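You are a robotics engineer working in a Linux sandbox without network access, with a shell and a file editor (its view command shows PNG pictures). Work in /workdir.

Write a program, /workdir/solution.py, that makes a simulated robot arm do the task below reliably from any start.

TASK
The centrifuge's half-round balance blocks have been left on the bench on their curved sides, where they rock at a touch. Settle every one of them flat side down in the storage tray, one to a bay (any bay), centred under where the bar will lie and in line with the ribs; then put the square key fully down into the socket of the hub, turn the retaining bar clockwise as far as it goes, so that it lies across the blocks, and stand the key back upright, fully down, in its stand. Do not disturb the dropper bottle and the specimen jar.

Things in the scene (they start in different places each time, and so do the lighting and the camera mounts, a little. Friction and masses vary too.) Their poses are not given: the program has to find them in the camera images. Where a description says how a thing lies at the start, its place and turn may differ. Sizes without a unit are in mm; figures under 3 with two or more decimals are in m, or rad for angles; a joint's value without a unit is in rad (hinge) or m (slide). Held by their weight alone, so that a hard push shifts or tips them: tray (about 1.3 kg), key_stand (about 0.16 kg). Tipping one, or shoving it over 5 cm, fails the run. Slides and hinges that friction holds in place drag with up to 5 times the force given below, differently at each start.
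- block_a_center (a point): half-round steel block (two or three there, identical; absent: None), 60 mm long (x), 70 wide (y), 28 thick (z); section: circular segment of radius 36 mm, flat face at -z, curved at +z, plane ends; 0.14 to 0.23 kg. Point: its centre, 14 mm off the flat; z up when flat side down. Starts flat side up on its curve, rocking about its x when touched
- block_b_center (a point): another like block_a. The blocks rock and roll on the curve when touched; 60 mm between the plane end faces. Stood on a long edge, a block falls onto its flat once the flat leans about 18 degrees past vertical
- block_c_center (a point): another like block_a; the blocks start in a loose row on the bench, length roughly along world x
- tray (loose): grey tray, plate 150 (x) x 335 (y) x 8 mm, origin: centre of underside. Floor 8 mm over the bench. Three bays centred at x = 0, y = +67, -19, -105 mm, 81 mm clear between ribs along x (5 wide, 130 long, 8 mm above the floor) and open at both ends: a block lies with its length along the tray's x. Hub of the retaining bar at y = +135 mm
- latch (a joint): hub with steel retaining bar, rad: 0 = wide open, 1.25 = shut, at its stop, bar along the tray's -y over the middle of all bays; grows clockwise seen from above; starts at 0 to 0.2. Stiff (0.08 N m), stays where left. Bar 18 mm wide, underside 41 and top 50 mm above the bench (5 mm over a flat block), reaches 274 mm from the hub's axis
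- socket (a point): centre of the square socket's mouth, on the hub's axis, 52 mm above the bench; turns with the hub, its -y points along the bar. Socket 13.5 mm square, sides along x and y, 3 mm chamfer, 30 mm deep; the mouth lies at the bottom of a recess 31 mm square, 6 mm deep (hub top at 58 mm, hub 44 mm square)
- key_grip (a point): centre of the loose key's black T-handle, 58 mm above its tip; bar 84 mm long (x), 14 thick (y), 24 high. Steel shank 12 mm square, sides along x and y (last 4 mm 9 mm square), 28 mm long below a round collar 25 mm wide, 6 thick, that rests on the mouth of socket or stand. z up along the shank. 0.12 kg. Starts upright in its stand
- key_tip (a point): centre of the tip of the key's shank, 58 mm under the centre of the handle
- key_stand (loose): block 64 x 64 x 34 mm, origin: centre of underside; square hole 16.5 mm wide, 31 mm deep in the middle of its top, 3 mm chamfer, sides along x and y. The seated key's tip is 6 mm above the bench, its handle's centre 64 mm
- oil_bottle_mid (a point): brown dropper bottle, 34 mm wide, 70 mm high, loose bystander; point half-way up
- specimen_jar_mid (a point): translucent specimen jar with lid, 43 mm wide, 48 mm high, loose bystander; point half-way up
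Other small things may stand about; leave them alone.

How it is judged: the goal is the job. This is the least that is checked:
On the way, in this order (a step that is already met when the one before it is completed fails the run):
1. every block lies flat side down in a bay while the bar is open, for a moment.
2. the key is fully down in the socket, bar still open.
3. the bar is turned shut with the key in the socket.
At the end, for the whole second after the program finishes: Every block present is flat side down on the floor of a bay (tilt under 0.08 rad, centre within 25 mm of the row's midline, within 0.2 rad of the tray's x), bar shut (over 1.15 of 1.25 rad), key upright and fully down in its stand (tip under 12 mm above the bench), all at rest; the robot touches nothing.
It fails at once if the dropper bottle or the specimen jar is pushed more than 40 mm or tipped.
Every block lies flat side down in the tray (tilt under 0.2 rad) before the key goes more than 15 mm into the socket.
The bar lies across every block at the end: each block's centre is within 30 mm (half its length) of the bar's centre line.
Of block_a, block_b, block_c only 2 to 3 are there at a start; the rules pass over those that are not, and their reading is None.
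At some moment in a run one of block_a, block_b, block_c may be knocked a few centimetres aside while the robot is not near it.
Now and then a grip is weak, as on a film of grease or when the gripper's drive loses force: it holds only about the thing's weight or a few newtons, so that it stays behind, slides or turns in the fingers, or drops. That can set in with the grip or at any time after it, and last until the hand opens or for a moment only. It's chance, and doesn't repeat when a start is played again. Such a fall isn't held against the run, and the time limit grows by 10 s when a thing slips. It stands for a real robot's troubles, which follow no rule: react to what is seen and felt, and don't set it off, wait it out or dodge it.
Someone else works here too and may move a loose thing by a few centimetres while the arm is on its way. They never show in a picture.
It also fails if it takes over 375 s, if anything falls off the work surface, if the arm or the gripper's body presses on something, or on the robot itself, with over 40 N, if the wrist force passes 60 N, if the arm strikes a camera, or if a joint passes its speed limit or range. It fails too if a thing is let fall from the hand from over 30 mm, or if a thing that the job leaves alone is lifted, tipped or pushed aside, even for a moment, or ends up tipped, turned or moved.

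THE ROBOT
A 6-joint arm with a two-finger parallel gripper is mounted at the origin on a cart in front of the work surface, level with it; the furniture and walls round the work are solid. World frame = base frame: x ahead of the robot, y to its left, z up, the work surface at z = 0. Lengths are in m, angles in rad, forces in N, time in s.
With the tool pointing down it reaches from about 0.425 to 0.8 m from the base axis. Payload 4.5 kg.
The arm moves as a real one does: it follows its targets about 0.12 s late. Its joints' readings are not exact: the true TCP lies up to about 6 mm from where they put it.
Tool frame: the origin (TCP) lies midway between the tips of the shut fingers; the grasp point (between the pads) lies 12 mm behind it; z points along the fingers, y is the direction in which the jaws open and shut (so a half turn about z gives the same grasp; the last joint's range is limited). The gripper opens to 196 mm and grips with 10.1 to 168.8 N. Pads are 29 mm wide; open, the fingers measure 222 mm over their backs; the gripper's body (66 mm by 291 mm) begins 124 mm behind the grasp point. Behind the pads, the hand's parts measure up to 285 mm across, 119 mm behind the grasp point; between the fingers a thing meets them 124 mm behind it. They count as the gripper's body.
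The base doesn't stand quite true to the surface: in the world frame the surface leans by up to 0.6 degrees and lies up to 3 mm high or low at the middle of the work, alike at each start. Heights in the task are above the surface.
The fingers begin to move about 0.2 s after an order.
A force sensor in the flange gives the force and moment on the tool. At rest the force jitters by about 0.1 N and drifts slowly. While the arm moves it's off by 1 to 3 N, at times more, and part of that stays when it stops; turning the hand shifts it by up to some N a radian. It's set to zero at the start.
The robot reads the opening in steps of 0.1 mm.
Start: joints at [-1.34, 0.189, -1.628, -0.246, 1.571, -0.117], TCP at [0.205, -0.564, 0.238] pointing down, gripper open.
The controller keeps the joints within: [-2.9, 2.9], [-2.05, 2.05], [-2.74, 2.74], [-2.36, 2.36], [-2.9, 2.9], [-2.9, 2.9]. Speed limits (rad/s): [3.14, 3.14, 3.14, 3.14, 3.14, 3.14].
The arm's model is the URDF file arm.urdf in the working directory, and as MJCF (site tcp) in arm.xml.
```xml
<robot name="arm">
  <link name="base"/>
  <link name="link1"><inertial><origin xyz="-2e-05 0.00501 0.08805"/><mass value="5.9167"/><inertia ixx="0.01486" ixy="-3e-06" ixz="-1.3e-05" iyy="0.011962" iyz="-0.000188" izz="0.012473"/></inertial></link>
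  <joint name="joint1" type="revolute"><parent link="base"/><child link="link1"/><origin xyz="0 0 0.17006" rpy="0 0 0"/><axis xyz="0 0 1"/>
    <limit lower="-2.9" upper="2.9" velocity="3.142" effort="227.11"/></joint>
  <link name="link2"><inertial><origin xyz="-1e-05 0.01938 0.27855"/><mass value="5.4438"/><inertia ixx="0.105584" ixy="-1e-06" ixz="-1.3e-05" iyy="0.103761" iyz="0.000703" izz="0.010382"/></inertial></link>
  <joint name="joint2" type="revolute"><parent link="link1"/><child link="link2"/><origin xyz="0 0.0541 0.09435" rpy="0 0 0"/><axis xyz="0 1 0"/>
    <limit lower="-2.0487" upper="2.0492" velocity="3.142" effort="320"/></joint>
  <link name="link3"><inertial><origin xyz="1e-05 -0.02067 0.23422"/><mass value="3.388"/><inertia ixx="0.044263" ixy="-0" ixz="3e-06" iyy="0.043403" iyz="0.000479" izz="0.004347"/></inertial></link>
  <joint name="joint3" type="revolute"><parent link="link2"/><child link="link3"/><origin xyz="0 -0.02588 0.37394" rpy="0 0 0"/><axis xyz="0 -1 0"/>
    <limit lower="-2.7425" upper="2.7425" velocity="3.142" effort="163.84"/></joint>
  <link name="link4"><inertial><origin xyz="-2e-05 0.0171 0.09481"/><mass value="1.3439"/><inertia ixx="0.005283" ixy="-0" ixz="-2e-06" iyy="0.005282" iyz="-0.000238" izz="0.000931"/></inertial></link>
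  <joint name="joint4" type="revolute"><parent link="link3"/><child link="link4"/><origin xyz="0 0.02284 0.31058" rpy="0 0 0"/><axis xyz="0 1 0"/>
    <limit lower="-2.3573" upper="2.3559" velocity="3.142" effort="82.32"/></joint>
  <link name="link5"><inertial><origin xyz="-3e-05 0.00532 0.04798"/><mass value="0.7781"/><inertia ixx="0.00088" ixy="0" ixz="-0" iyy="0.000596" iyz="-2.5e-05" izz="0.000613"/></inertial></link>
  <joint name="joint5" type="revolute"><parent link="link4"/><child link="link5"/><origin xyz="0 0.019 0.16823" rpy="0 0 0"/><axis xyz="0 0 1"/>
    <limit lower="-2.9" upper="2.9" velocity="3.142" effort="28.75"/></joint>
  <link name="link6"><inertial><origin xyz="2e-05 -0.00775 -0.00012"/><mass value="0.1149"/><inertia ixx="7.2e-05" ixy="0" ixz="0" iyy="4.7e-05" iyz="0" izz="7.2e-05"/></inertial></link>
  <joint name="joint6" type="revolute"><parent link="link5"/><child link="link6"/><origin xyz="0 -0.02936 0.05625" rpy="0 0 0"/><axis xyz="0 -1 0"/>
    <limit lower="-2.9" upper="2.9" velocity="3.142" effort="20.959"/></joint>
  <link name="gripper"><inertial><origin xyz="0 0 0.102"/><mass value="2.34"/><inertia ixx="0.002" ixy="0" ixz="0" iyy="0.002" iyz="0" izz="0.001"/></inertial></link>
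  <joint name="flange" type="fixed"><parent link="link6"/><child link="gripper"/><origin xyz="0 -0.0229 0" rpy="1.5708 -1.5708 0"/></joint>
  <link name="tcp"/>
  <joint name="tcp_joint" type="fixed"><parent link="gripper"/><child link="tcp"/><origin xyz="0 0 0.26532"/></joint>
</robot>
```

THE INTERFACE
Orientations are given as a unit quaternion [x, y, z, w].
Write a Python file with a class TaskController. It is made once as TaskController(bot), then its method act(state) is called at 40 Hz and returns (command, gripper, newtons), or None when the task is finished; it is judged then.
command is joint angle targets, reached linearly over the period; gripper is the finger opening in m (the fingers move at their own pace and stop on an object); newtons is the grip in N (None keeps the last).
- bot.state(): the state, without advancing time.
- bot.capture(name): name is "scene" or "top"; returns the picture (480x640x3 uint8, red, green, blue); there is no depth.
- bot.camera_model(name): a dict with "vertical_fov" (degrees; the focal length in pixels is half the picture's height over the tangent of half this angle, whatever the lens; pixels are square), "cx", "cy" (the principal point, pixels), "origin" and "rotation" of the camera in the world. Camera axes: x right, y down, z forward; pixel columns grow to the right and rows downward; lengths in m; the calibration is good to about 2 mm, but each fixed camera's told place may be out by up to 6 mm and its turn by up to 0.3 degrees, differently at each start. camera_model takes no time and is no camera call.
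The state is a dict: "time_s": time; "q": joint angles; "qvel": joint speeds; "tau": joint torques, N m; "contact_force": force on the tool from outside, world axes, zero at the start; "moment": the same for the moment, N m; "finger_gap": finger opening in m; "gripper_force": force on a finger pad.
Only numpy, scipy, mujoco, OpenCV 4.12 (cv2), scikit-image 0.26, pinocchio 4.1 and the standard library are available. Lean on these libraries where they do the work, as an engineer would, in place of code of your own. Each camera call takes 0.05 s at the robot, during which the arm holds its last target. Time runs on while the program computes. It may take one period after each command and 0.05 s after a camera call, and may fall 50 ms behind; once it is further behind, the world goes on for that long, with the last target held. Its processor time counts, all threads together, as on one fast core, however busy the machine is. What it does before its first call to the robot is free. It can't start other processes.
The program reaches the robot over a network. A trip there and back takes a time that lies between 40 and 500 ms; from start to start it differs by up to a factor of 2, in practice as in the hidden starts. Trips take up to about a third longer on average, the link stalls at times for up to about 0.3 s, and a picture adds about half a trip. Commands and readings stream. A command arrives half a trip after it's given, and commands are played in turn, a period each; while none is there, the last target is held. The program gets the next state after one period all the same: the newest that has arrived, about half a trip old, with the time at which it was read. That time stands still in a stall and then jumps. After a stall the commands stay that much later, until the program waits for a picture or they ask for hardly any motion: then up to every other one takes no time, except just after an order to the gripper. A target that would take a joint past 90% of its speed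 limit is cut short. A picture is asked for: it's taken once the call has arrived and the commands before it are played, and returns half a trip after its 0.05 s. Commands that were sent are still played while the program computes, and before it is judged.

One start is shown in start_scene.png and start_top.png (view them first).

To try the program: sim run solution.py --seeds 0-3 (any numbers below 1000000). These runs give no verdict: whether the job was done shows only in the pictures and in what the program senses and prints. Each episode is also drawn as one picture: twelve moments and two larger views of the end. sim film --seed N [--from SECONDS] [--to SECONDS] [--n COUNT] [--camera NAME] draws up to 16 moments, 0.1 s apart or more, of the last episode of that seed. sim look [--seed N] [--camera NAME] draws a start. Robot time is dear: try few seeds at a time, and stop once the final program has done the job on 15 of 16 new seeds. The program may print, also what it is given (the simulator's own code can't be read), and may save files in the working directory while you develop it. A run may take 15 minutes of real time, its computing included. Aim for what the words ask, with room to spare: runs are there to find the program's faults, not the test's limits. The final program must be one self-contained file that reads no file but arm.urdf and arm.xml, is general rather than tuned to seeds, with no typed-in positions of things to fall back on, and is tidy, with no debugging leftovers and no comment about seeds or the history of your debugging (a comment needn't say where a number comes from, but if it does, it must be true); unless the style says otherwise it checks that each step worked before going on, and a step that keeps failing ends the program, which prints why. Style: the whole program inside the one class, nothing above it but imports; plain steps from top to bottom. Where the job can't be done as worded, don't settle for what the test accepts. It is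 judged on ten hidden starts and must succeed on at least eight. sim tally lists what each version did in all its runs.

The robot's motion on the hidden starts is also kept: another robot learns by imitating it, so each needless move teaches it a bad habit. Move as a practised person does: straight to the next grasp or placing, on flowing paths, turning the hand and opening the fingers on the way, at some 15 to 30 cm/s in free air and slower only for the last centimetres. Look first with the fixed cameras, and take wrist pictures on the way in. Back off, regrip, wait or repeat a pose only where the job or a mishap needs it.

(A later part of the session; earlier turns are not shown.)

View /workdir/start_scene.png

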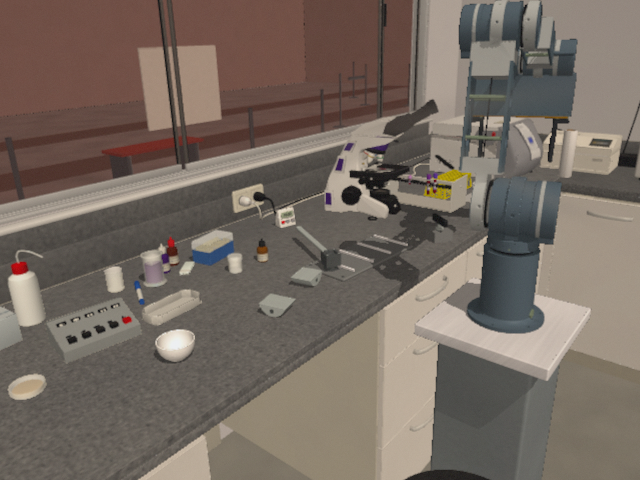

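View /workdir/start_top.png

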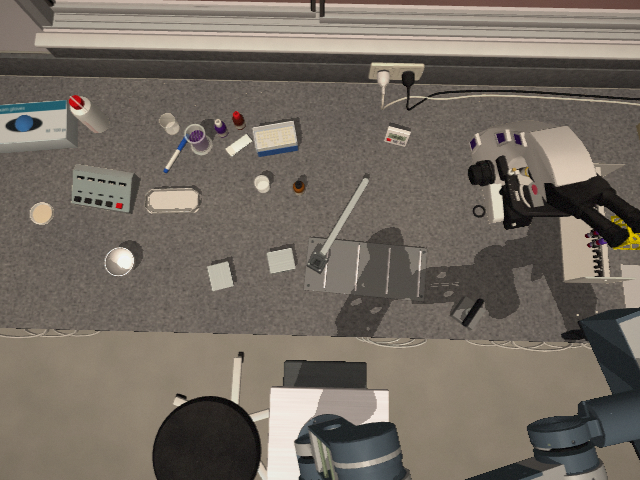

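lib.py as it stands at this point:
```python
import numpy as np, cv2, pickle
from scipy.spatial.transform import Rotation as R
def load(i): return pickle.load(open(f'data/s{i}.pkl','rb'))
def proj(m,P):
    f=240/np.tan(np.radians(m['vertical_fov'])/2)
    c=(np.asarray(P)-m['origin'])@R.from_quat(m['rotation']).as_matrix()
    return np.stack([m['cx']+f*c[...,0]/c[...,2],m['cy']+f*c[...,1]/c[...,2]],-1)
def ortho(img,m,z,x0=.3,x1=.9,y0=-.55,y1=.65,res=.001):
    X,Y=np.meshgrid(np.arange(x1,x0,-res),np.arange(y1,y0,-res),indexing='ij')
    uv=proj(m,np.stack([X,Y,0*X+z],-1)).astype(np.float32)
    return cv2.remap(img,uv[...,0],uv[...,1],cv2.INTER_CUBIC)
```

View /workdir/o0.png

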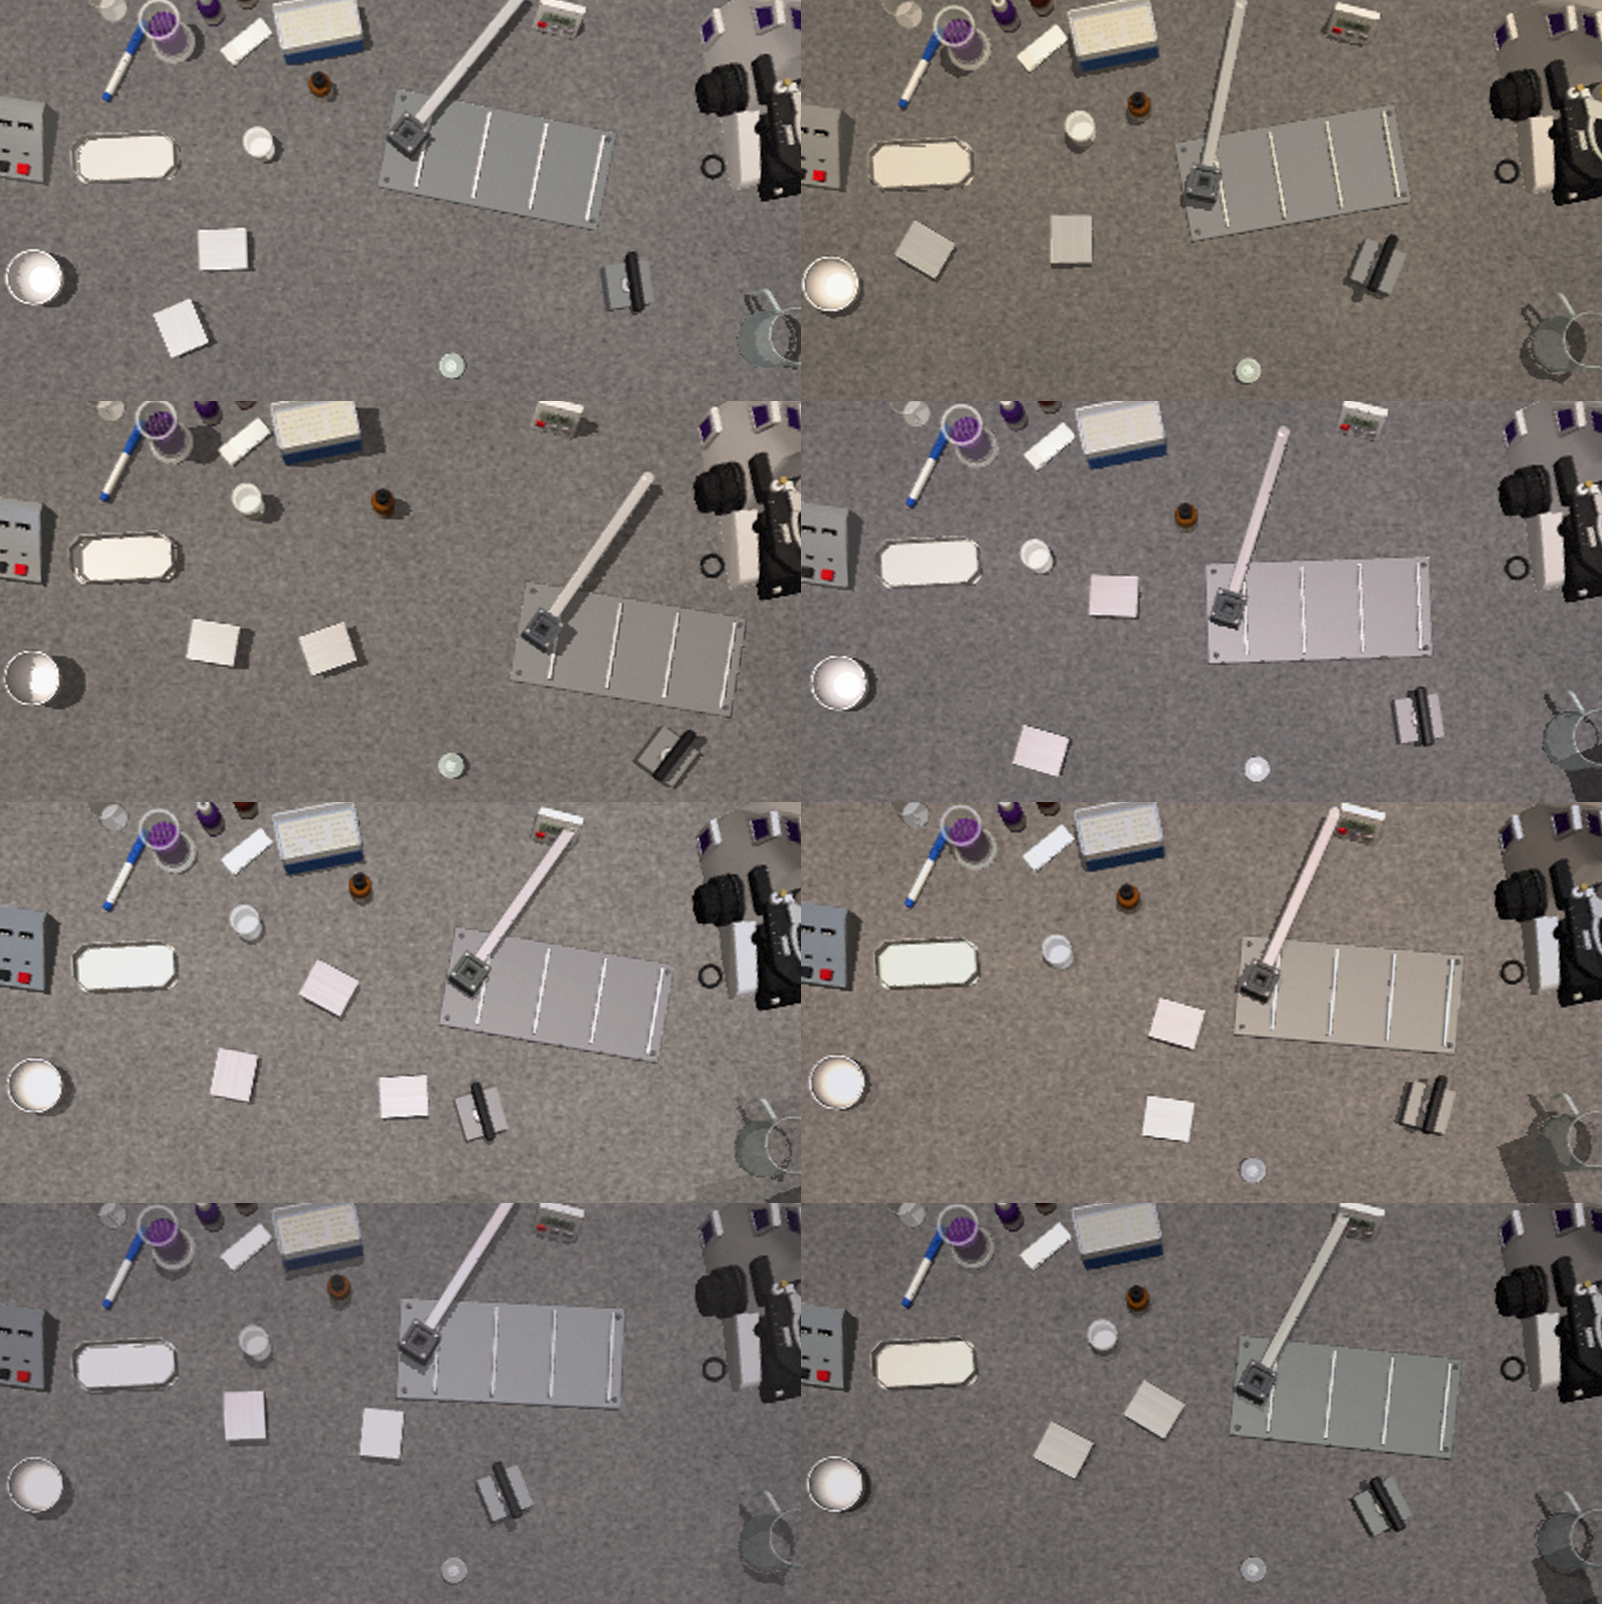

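```bash
cd /workdir; python3 - <<'E'
from lib import *
rows=[]
for i in (0,7,11,14):
    d=load(i)
    a=cv2.resize(d['top'][150:330,190:490],None,fx=3,fy=3,interpolation=cv2.INTER_CUBIC)
    b=cv2.resize(d['scene'][185:320,240:465],None,fx=4,fy=4,interpolation=cv2.INTER_CUBIC)
    rows.append(np.hstack([a,b]))
    print((d['top'].astype(float)-d['top2']).std())
cv2.imwrite('o0.png',np.vstack(rows)[...,::-1])
E
```

View /workdir/o0.png

```text
2.044755071340074
2.2952839650445656
2.0894356381131765
2.042954540517555
```

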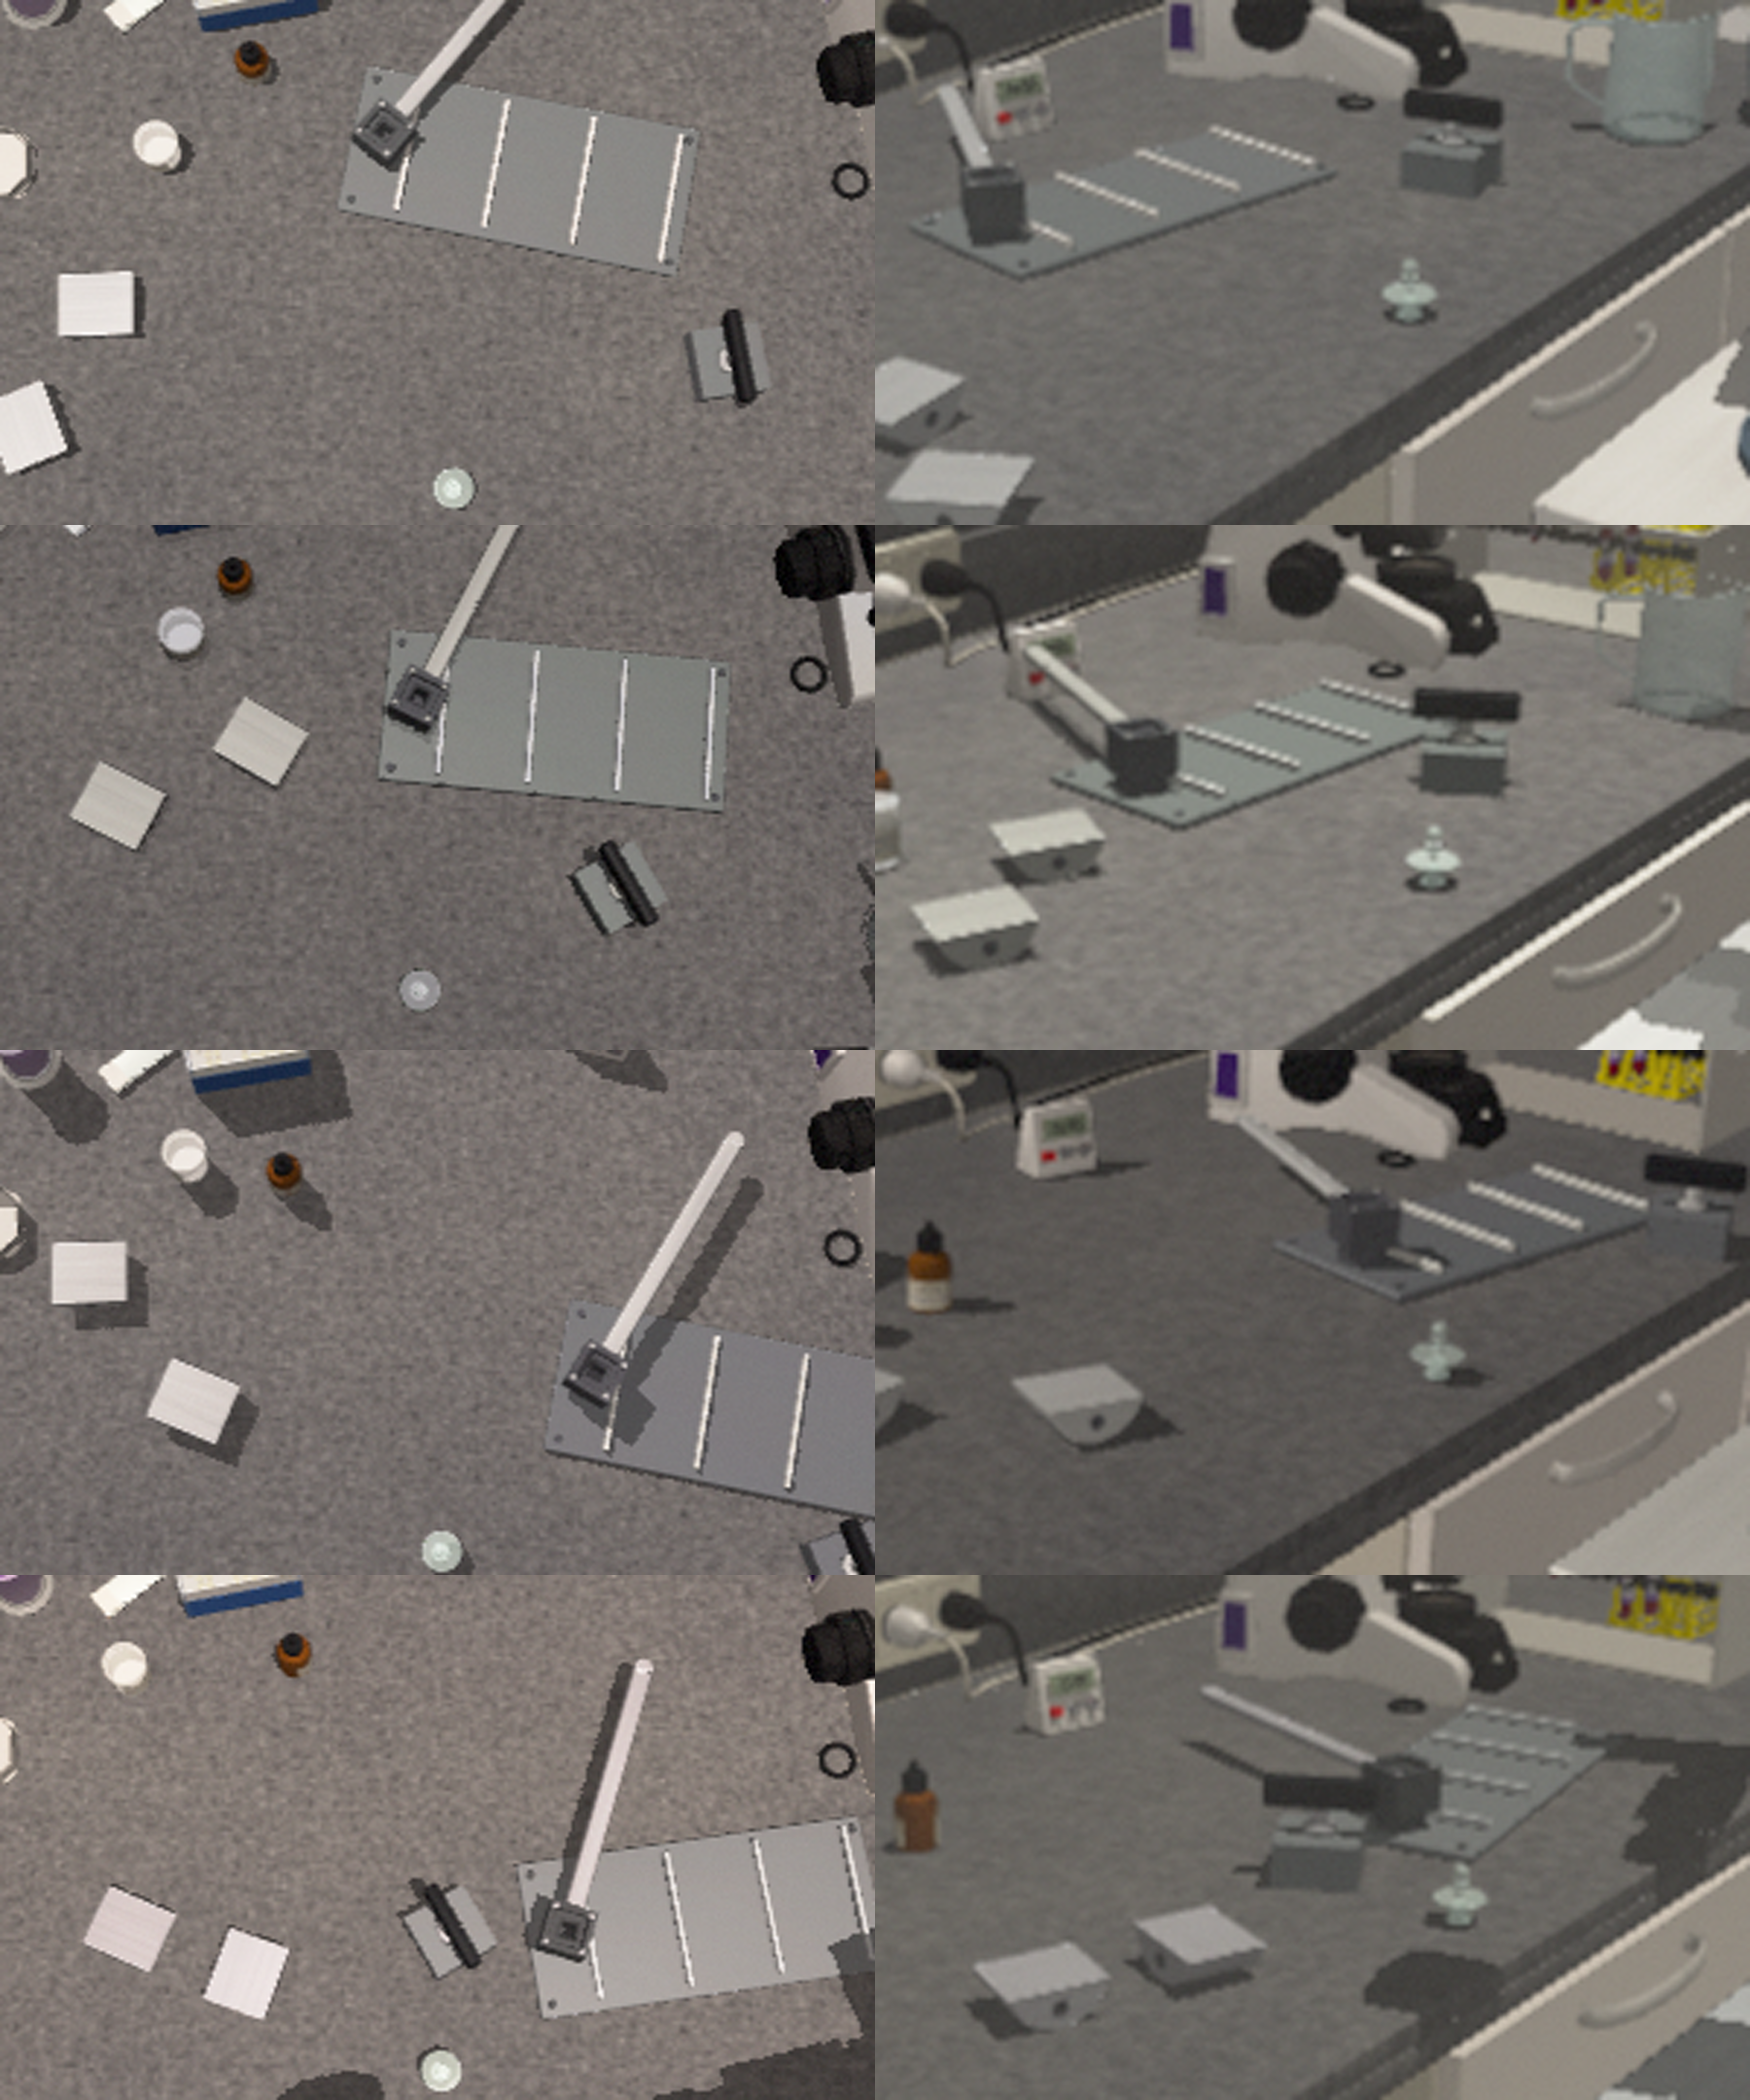

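```bash
cd /workdir; cat > solution.py <<'E'
import itertools

import cv2
import mujoco
import numpy as np
from scipy import ndimage
from scipy.spatial.transform import Rotation


class TaskController:
    PERIOD = 0.025
    AREA = (0.26, 0.92, -0.62, 0.70)
    CELL = 0.003

    def __init__(self, bot):
        cv2.setNumThreads(1)
        self.bot = bot
        self.model = mujoco.MjModel.from_xml_path("arm.xml")
        self.data = mujoco.MjData(self.model)
        self.make_shapes()

    # ------------------------------------------------------------------ shapes
    @staticmethod
    def box(x, y, z):
        return np.array(list(itertools.product(x, y, z)), float)

    def make_shapes(self):
        box = self.box
        arc = np.linspace(-1.347, 1.347, 9)
        dome = np.array([(x, .036 * np.sin(a), .036 * np.cos(a) - .008) for x in (-.03, .03) for a in arc])
        self.shapes = {
            "flat up": [(box((-.03, .03), (-.035, .035), [.028]), 1)],
            "flat down": [(dome, 1)],
            "tray": [(box((-.065, .065), (y - .0025, y + .0025), (.011, .016)), 1) for y in (.110, .024, -.062, -.148)],
            "hub": [(box((-.022, .022), (-.022, .022), (.008, .058)), -1),
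                    (box((-.009, .009), (-.274, -.022), [.050]), 1)],
            "key": [(box((-.042, .042), (-.007, .007), (.054, .074)), -1)],
            "stand": [(box((-.032, .032), (-.032, .032), (0, .034)), 0)],
        }
        self.arm_boxes = [
            (1, box((-.08, .08), (-.08, .08), (-.17, .17))),
            (2, box((-.07, .07), (-.06, .09), (-.07, .44))),
            (3, box((-.055, .055), (-.085, .04), (-.05, .36))),
            (4, box((-.045, .045), (-.04, .065), (-.05, .21))),
            (5, box((-.04, .04), (-.06, .04), (-.04, .10))),
            (7, box((-.033, .033), (-.1455, .1455), (.02, .13)))]

    @staticmethod
    def place(points, pose):
        """Points of a shape set at one pose (x, y, yaw) or at many."""
        pose = np.asarray(pose, float)[..., None, :]
        c, s = np.cos(pose[..., 2]), np.sin(pose[..., 2])
        x, y, z = np.asarray(points, float).T
        return np.stack(np.broadcast_arrays(pose[..., 0] + c * x - s * y, pose[..., 1] + s * x + c * y, z), -1)

    # ------------------------------------------------------------------ vision
    def make_view(self, image, cam):
        grey = cv2.GaussianBlur(image.mean(2, dtype=np.float32), (0, 0), 0.6)
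        level = cv2.blur(grey, (5, 5)) + 10
        slope = np.dstack([cv2.Scharr(grey, -1, *d) / 32 / level for d in ((1, 0), (0, 1))])
        return dict(image=image, grey=grey, slope=slope, free=np.ones(grey.shape, np.float32),
                    origin=np.array(cam["origin"]), axes=Rotation.from_quat(cam["rotation"]).as_matrix(),
                    focal=240 / np.tan(np.radians(cam["vertical_fov"]) / 2), centre=np.array([cam["cx"], cam["cy"]]))

    @staticmethod
    def project(view, points):
        local = (points - view["origin"]) @ view["axes"]
        return (view["centre"] + view["focal"] * local[..., :2] / local[..., 2:]).astype(np.float32)

    @staticmethod
    def sample(layer, pixels):
        return cv2.remap(layer, pixels, None, cv2.INTER_LINEAR)

    def bench_grid(self, z):
        x0, x1, y0, y1 = self.AREA
        x, y = np.meshgrid(np.arange(x0, x1, self.CELL), np.arange(y0, y1, self.CELL), indexing="ij")
        return np.dstack([x, y, np.full_like(x, z)])

    def outline(self, view, parts, put, spacing=1.5):
        """Points along the parts' silhouettes, their inward normals in the picture, and their shades."""
        points, normals, shades = [], [], []
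        for corners, shade in parts:
            pixels = self.project(view, put(corners))
            ring = cv2.convexHull(pixels, returnPoints=False)[:, 0]
            for a, b in zip(ring, np.roll(ring, -1)):
                along = pixels[b] - pixels[a]
                length = np.hypot(*along)
                n = int(length / spacing + .5)
                points.append(corners[a] + np.outer((np.arange(n) + .5) / max(n, 1), corners[b] - corners[a]))
                normals += [np.array([-along[1], along[0]]) / max(length, 1e-6)] * n
                shades += [shade] * n
        return np.vstack(points), np.array(normals), np.array(shades)

    def edge_scores(self, view, points, normals, shades):
        """How well each set of outline points (sets x points x 3) lies on edges of the picture."""
        step = (self.sample(view["slope"], self.project(view, points)) * normals).sum(-1)
        step = np.where(shades == 0, np.abs(step), step * shades)
        return (step / (np.abs(step) + .08)).mean(-1)

    def fit(self, view, parts, pose, reach=0., put=None):
        """Slide and turn a shape onto the edges near `pose`: (pose, score, share of the outline in sight)."""
        put = put or self.place
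        pose = np.array(pose, float)
        grid = np.array(list(itertools.product((-1, 0, 1), repeat=3)), float)
        for step in (.002, .002, .001, .0005, .00025):
            points, normals, shades = self.outline(view, parts, lambda p: put(p, pose))
            seen = self.sample(view["free"], self.project(view, put(points, pose)[None]))[0] > .99
            if seen.sum() < 10:
                return pose, 0., 0.
            points, normals, shades = points[seen], normals[seen], shades[seen]
            if reach:
                span = np.arange(-reach, reach + .001, .003)
                poses = pose + [(x, y, 0) for x in span for y in span]
                pose = poses[self.edge_scores(view, put(points, poses), normals, shades).argmax()]
                reach = 0.
            size = np.hypot(*points[:, :2].T).max()
            for _ in range(4):
                poses = pose + grid * step * (1, 1, 1 / size)
                scores = self.edge_scores(view, put(points, poses), normals, shades)
                pose = poses[scores.argmax()]
                if scores.argmax() == 13:
                    break
        return pose, scores.max(), seen.mean()

    def search(self, view, name, yaws, count):
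        """The best `count` matches of a shape anywhere on the bench, best first, each refined."""
        parts = self.shapes[name]
        corners = np.vstack([c for c, _ in parts])
        grid = self.bench_grid(corners[:, 2].mean())
        pixels = self.project(view, grid)
        plan = cv2.GaussianBlur(np.log(self.sample(view["grey"], pixels) + 10), (0, 0), 0.7)
        slope = np.dstack(np.gradient(plan))
        slope *= (self.sample(view["free"], pixels) / (np.hypot(slope[..., 0], slope[..., 1]) + .08))[..., None]
        best = np.zeros(plan.shape, np.float32)
        best_yaw = np.zeros(plan.shape)
        for yaw in yaws:
            half = (np.abs(self.place(corners, (0, 0, yaw))[:, :2]).max(0) / self.CELL).astype(int) + 3
            fine = np.zeros(4 * (2 * half + 1), np.float32)
            for part, shade in parts:
                ring = cv2.convexHull((4 * (self.place(part, (0, 0, yaw))[:, :2] / self.CELL + half) + 2).astype(np.int32))
                cv2.fillConvexPoly(fine, ring[:, 0, ::-1].copy(), shade)
            template = np.dstack(np.gradient(cv2.resize(fine, None, fx=.25, fy=.25, interpolation=cv2.INTER_AREA)))
            match = sum(cv2.filter2D(slope[..., i], -1, template[..., i], borderType=cv2.BORDER_CONSTANT) for i in (0, 1))
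            match /= np.hypot(template[..., 0], template[..., 1]).sum()
            best_yaw[match > best] = yaw
            best = np.maximum(best, match)
        peaks = np.argwhere((best == cv2.dilate(best, np.ones((21, 21)))) & (best > .1))
        peaks = sorted(map(tuple, peaks), key=lambda c: -best[c])[:count]
        found = [self.fit(view, parts, (*grid[c][:2], best_yaw[c])) for c in peaks]
        return sorted(found, key=lambda f: -f[1])
E
cat > tv.py <<'E'
from lib import *; import time
from solution import TaskController as T
np.set_printoptions(precision=3,suppress=True,linewidth=200)
t=T(None)
for i in range(16):
    d=load(i); t0=time.time(); v=t.make_view(d['top'],d['top_m']); s=t.make_view(d['scene'],d['scene_m'])
    B=t.search(v,'flat up',np.radians(np.arange(0,180,10)),6)
    Tr=t.search(v,'tray',np.radians(np.arange(-30,31,3)),2)
    K=t.search(v,'key',np.radians(np.arange(0,180,10)),4)
    p=Tr[0][0]; h=t.place([[0,.135,0]],p)[0]
    H=max((t.fit(v,t.shapes['hub'],(h[0],h[1],p[2]+a)) for a in np.arange(1.0,1.3,.04)),key=lambda f:f[1])
    print(i,'%.2f'%(time.time()-t0),'B',np.array([b[1] for b in B]),'T',np.array([b[1] for b in Tr]),'K',np.array([b[1] for b in K]),K[0][0],'hub',(H[0][:2]-h[:2])*1e3,'%.2f %.2f'%(H[0][2]-p[2],H[1]))
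    St=t.fit(v,t.shapes['stand'],K[0][0]); print('    stand',(St[0]-K[0][0])*1e3,'%.2f'%St[1],end=' scene ')
    for n,f in (('flat up',B[0]),('flat up',B[1]),('tray',Tr[0]),('key',K[0]),('stand',St)):
        g=t.fit(s,t.shapes[n],f[0],.04); print(np.round(t.project(s,t.place([[0,0,.03]],g[0]))[0]-t.project(s,t.place([[0,0,.03]],f[0]))[0],1),'%.2f'%g[1],end=' ')
    print()
E
python3 tv.py
```

```text
0 0.46 B [0.789 0.777 0.559 0.533 0.526 0.51 ] T [0.603 0.521] K [0.82  0.715 0.697 0.658] [ 0.469 -0.284  0.139] hub [ 0.25 -0.25] 1.08 0.70
    stand [ 2.5    0.25  27.621] 0.46 scene [4.8 1.4] 0.67 [4.4 1.5] 0.65 [3.8 1.6] 0.49 [3.2 2.6] 0.72 [4.2 1.7] 0.52 
1 0.46 B [0.745 0.734 0.553 0.551 0.521 0.515] T [0.584 0.476] K [0.801 0.693 0.678 0.678] [ 0.497 -0.209  2.751] hub [0.25 1.25] 1.18 0.65
    stand [  0.25   -2.    -49.718] 0.51 scene [ 0.1 -0.7] 0.65 [-0.3 -0.1] 0.64 [-0.7  0. ] 0.34 [-1.5  0.5] 0.81 [-1.5  1.6] 0.54 
2 0.45 B [0.778 0.776 0.569 0.567 0.561 0.533] T [0.602 0.497] K [0.799 0.684 0.677 0.662] [ 0.365 -0.342  2.49 ] hub [0. 0.] 1.13 0.64
    stand [ 1.     0.75  27.621] 0.63 scene [1.5 3.4] 0.66 [1.  3.6] 0.66 [0.4 3.7] 0.49 [0.4 4.2] 0.78 [-2.4 -5.8] 0.41 
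3 0.44 B [0.769 0.757 0.546 0.537 0.534 0.53 ] T [0.432 0.364] K [0.793 0.686 0.635 0.616] [ 0.422 -0.269  0.145] hub [-0.75  1.25] 1.23 0.68
    stand [1.    0.25  5.524] 0.60 scene [-2.7 -0.5] 0.67 [-2.4 -0.9] 0.66 [-2.1 -1.8] 0.39 [-2.1 -0.8] 0.80 [-1.5 -1. ] 0.58 
4 0.45 B [0.749 0.747 0.745 0.529 0.521 0.5  ] T [0.547 0.454] K [0.816 0.689 0.671 0.649] [ 0.43  -0.068  0.273] hub [-1.25 -0.5 ] 1.13 0.69
    stand [ 1.5   -2.5   11.049] 0.55 scene [-1.8 -1.1] 0.67 [-1.6 -1. ] 0.65 [-1.6 -1.3] 0.49 [-1.8 -1.1] 0.76 [-1.6 -1.1] 0.60 
5 0.45 B [0.754 0.752 0.534 0.524 0.507 0.498] T [0.531 0.455] K [0.816 0.708 0.681 0.653] [ 0.439 -0.284  2.875] hub [-1.    0.75] 1.24 0.69
    stand [-0.25   2.    27.621] 0.61 scene [-2.7 -0.9] 0.72 [-2.6 -1. ] 0.68 [-2.8 -1.8] 0.44 [-2.6 -0.8] 0.82 [-2.5 -1. ] 0.65 
6 0.43 B [0.764 0.758 0.535 0.508 0.472 0.469] T [0.442 0.386] K [0.759 0.657 0.607 0.573] [ 0.462 -0.103  0.384] hub [-1.  1.] 1.05 0.71
    stand [ 2. -2.  0.] 0.56 scene [-2.3 -1.6] 0.69 [-2.3 -1.1] 0.66 [-1.5 -1.4] 0.43 [-2.2 -1. ] 0.77 [-2.3 -1. ] 0.48 
7 0.45 B [0.748 0.743 0.549 0.533 0.528 0.502] T [0.608 0.497] K [0.805 0.718 0.69  0.65 ] [ 0.442 -0.215  0.482] hub [-2.    1.25] 1.19 0.68
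    stand [ 0.5    0.25  11.049] 0.56 scene [2.1 1.8] 0.67 [2.2 1.8] 0.66 [1.9 1. ] 0.41 [2.1 2.3] 0.77 [2.5 1.4] 0.59 
8 0.44 B [0.774 0.767 0.543 0.529 0.507 0.492] T [0.468 0.413] K [0.832 0.71  0.683 0.66 ] [ 0.343 -0.294  2.461] hub [2.5  1.25] 1.07 0.71
    stand [0.25 0.25 0.  ] 0.61 scene [-1.8 -2.3] 0.68 [-1.5 -2.3] 0.70 [-1.7 -2.5] 0.38 [-1.6 -1.9] 0.76 [-1.7 -1.2] 0.52 
9 0.44 B [0.788 0.775 0.757 0.597 0.543 0.528] T [0.446 0.387] K [0.816 0.679 0.665 0.635] [ 0.434 -0.146  2.716] hub [-2.25 -0.5 ] 1.11 0.72
    stand [ 2.25  -2.    -5.524] 0.64 scene [2.6 1.6] 0.69 [3.4 1.5] 0.69 [2.9 0.7] 0.36 [2.8 1.8] 0.81 [3.1 2.7] 0.57 
10 0.44 B [0.708 0.7   0.7   0.534 0.525 0.461] T [0.577 0.475] K [0.767 0.698 0.668 0.605] [ 0.48  -0.148 -0.018] hub [0. 1.] 1.14 0.62
    stand [ -0.75   -1.75  -16.573] 0.57 scene [ 0.7 -0.1] 0.59 [ 0.6 -0.4] 0.59 [ 1.  -0.2] 0.35 [0.7 0.1] 0.76 [-0.2  0.6] 0.46 
11 0.43 B [0.77  0.762 0.556 0.531 0.522 0.489] T [0.65  0.534] K [0.8   0.655 0.651 0.623] [ 0.334 -0.402  0.355] hub [ 0.  -0.5] 1.22 0.62
    stand [ -1.75   -1.5   -27.621] 0.50 scene [-2.2 -0.1] 0.63 [-2.3  0.1] 0.63 [-1.8  0.2] 0.59 [-1.7 -0. ] 0.77 [-1.6 -2.7] 0.40 
12 0.44 B [0.775 0.771 0.765 0.537 0.513 0.495] T [0.569 0.476] K [0.812 0.689 0.671 0.649] [ 0.349 -0.269  0.18 ] hub [-0.5   0.25] 1.18 0.70
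    stand [ 0.     1.5   33.146] 0.57 scene [ 2.6 -1.3] 0.68 [ 2.3 -1.6] 0.71 [ 2. -2.] 0.51 [ 1.3 -1.2] 0.76 [ 1.5 -1.8] 0.61 
13 0.44 B [0.762 0.759 0.758 0.543 0.508 0.499] T [0.587 0.485] K [0.753 0.615 0.613 0.611] [ 0.386 -0.174  0.425] hub [0.  0.5] 1.23 0.68
    stand [  1.5    -3.25  -11.049] 0.59 scene [ 3.1 -0.8] 0.67 [ 2.9 -0.8] 0.71 [ 2.5 -1.5] 0.46 [ 3.  -0.6] 0.80 [ 2.9 -0.5] 0.55 
14 0.45 B [0.76  0.719 0.53  0.521 0.497 0.469] T [0.544 0.459] K [0.804 0.714 0.705 0.681] [ 0.474 -0.029  0.529] hub [1.25 1.25] 1.12 0.68
    stand [  3.     -1.25  -11.049] 0.55 scene [-0.8 -0. ] 0.63 [-0.6 -0.5] 0.63 [2.  0.7] 0.26 [-0.7  0.2] 0.67 [-0.3  0.1] 0.49 
15 0.44 B [0.759 0.751 0.534 0.524 0.504 0.458] T [0.453 0.388] K [0.742 0.657 0.62  0.604] [ 0.452 -0.196  2.677] hub [-1.25  2.  ] 1.13 0.66
    stand [-1.    -0.75   5.524] 0.61 scene [3.  1.4] 0.68 [2.9 1.6] 0.71 [3.1 1. ] 0.38 [2.8 2. ] 0.80 [2.  2.3] 0.62
```

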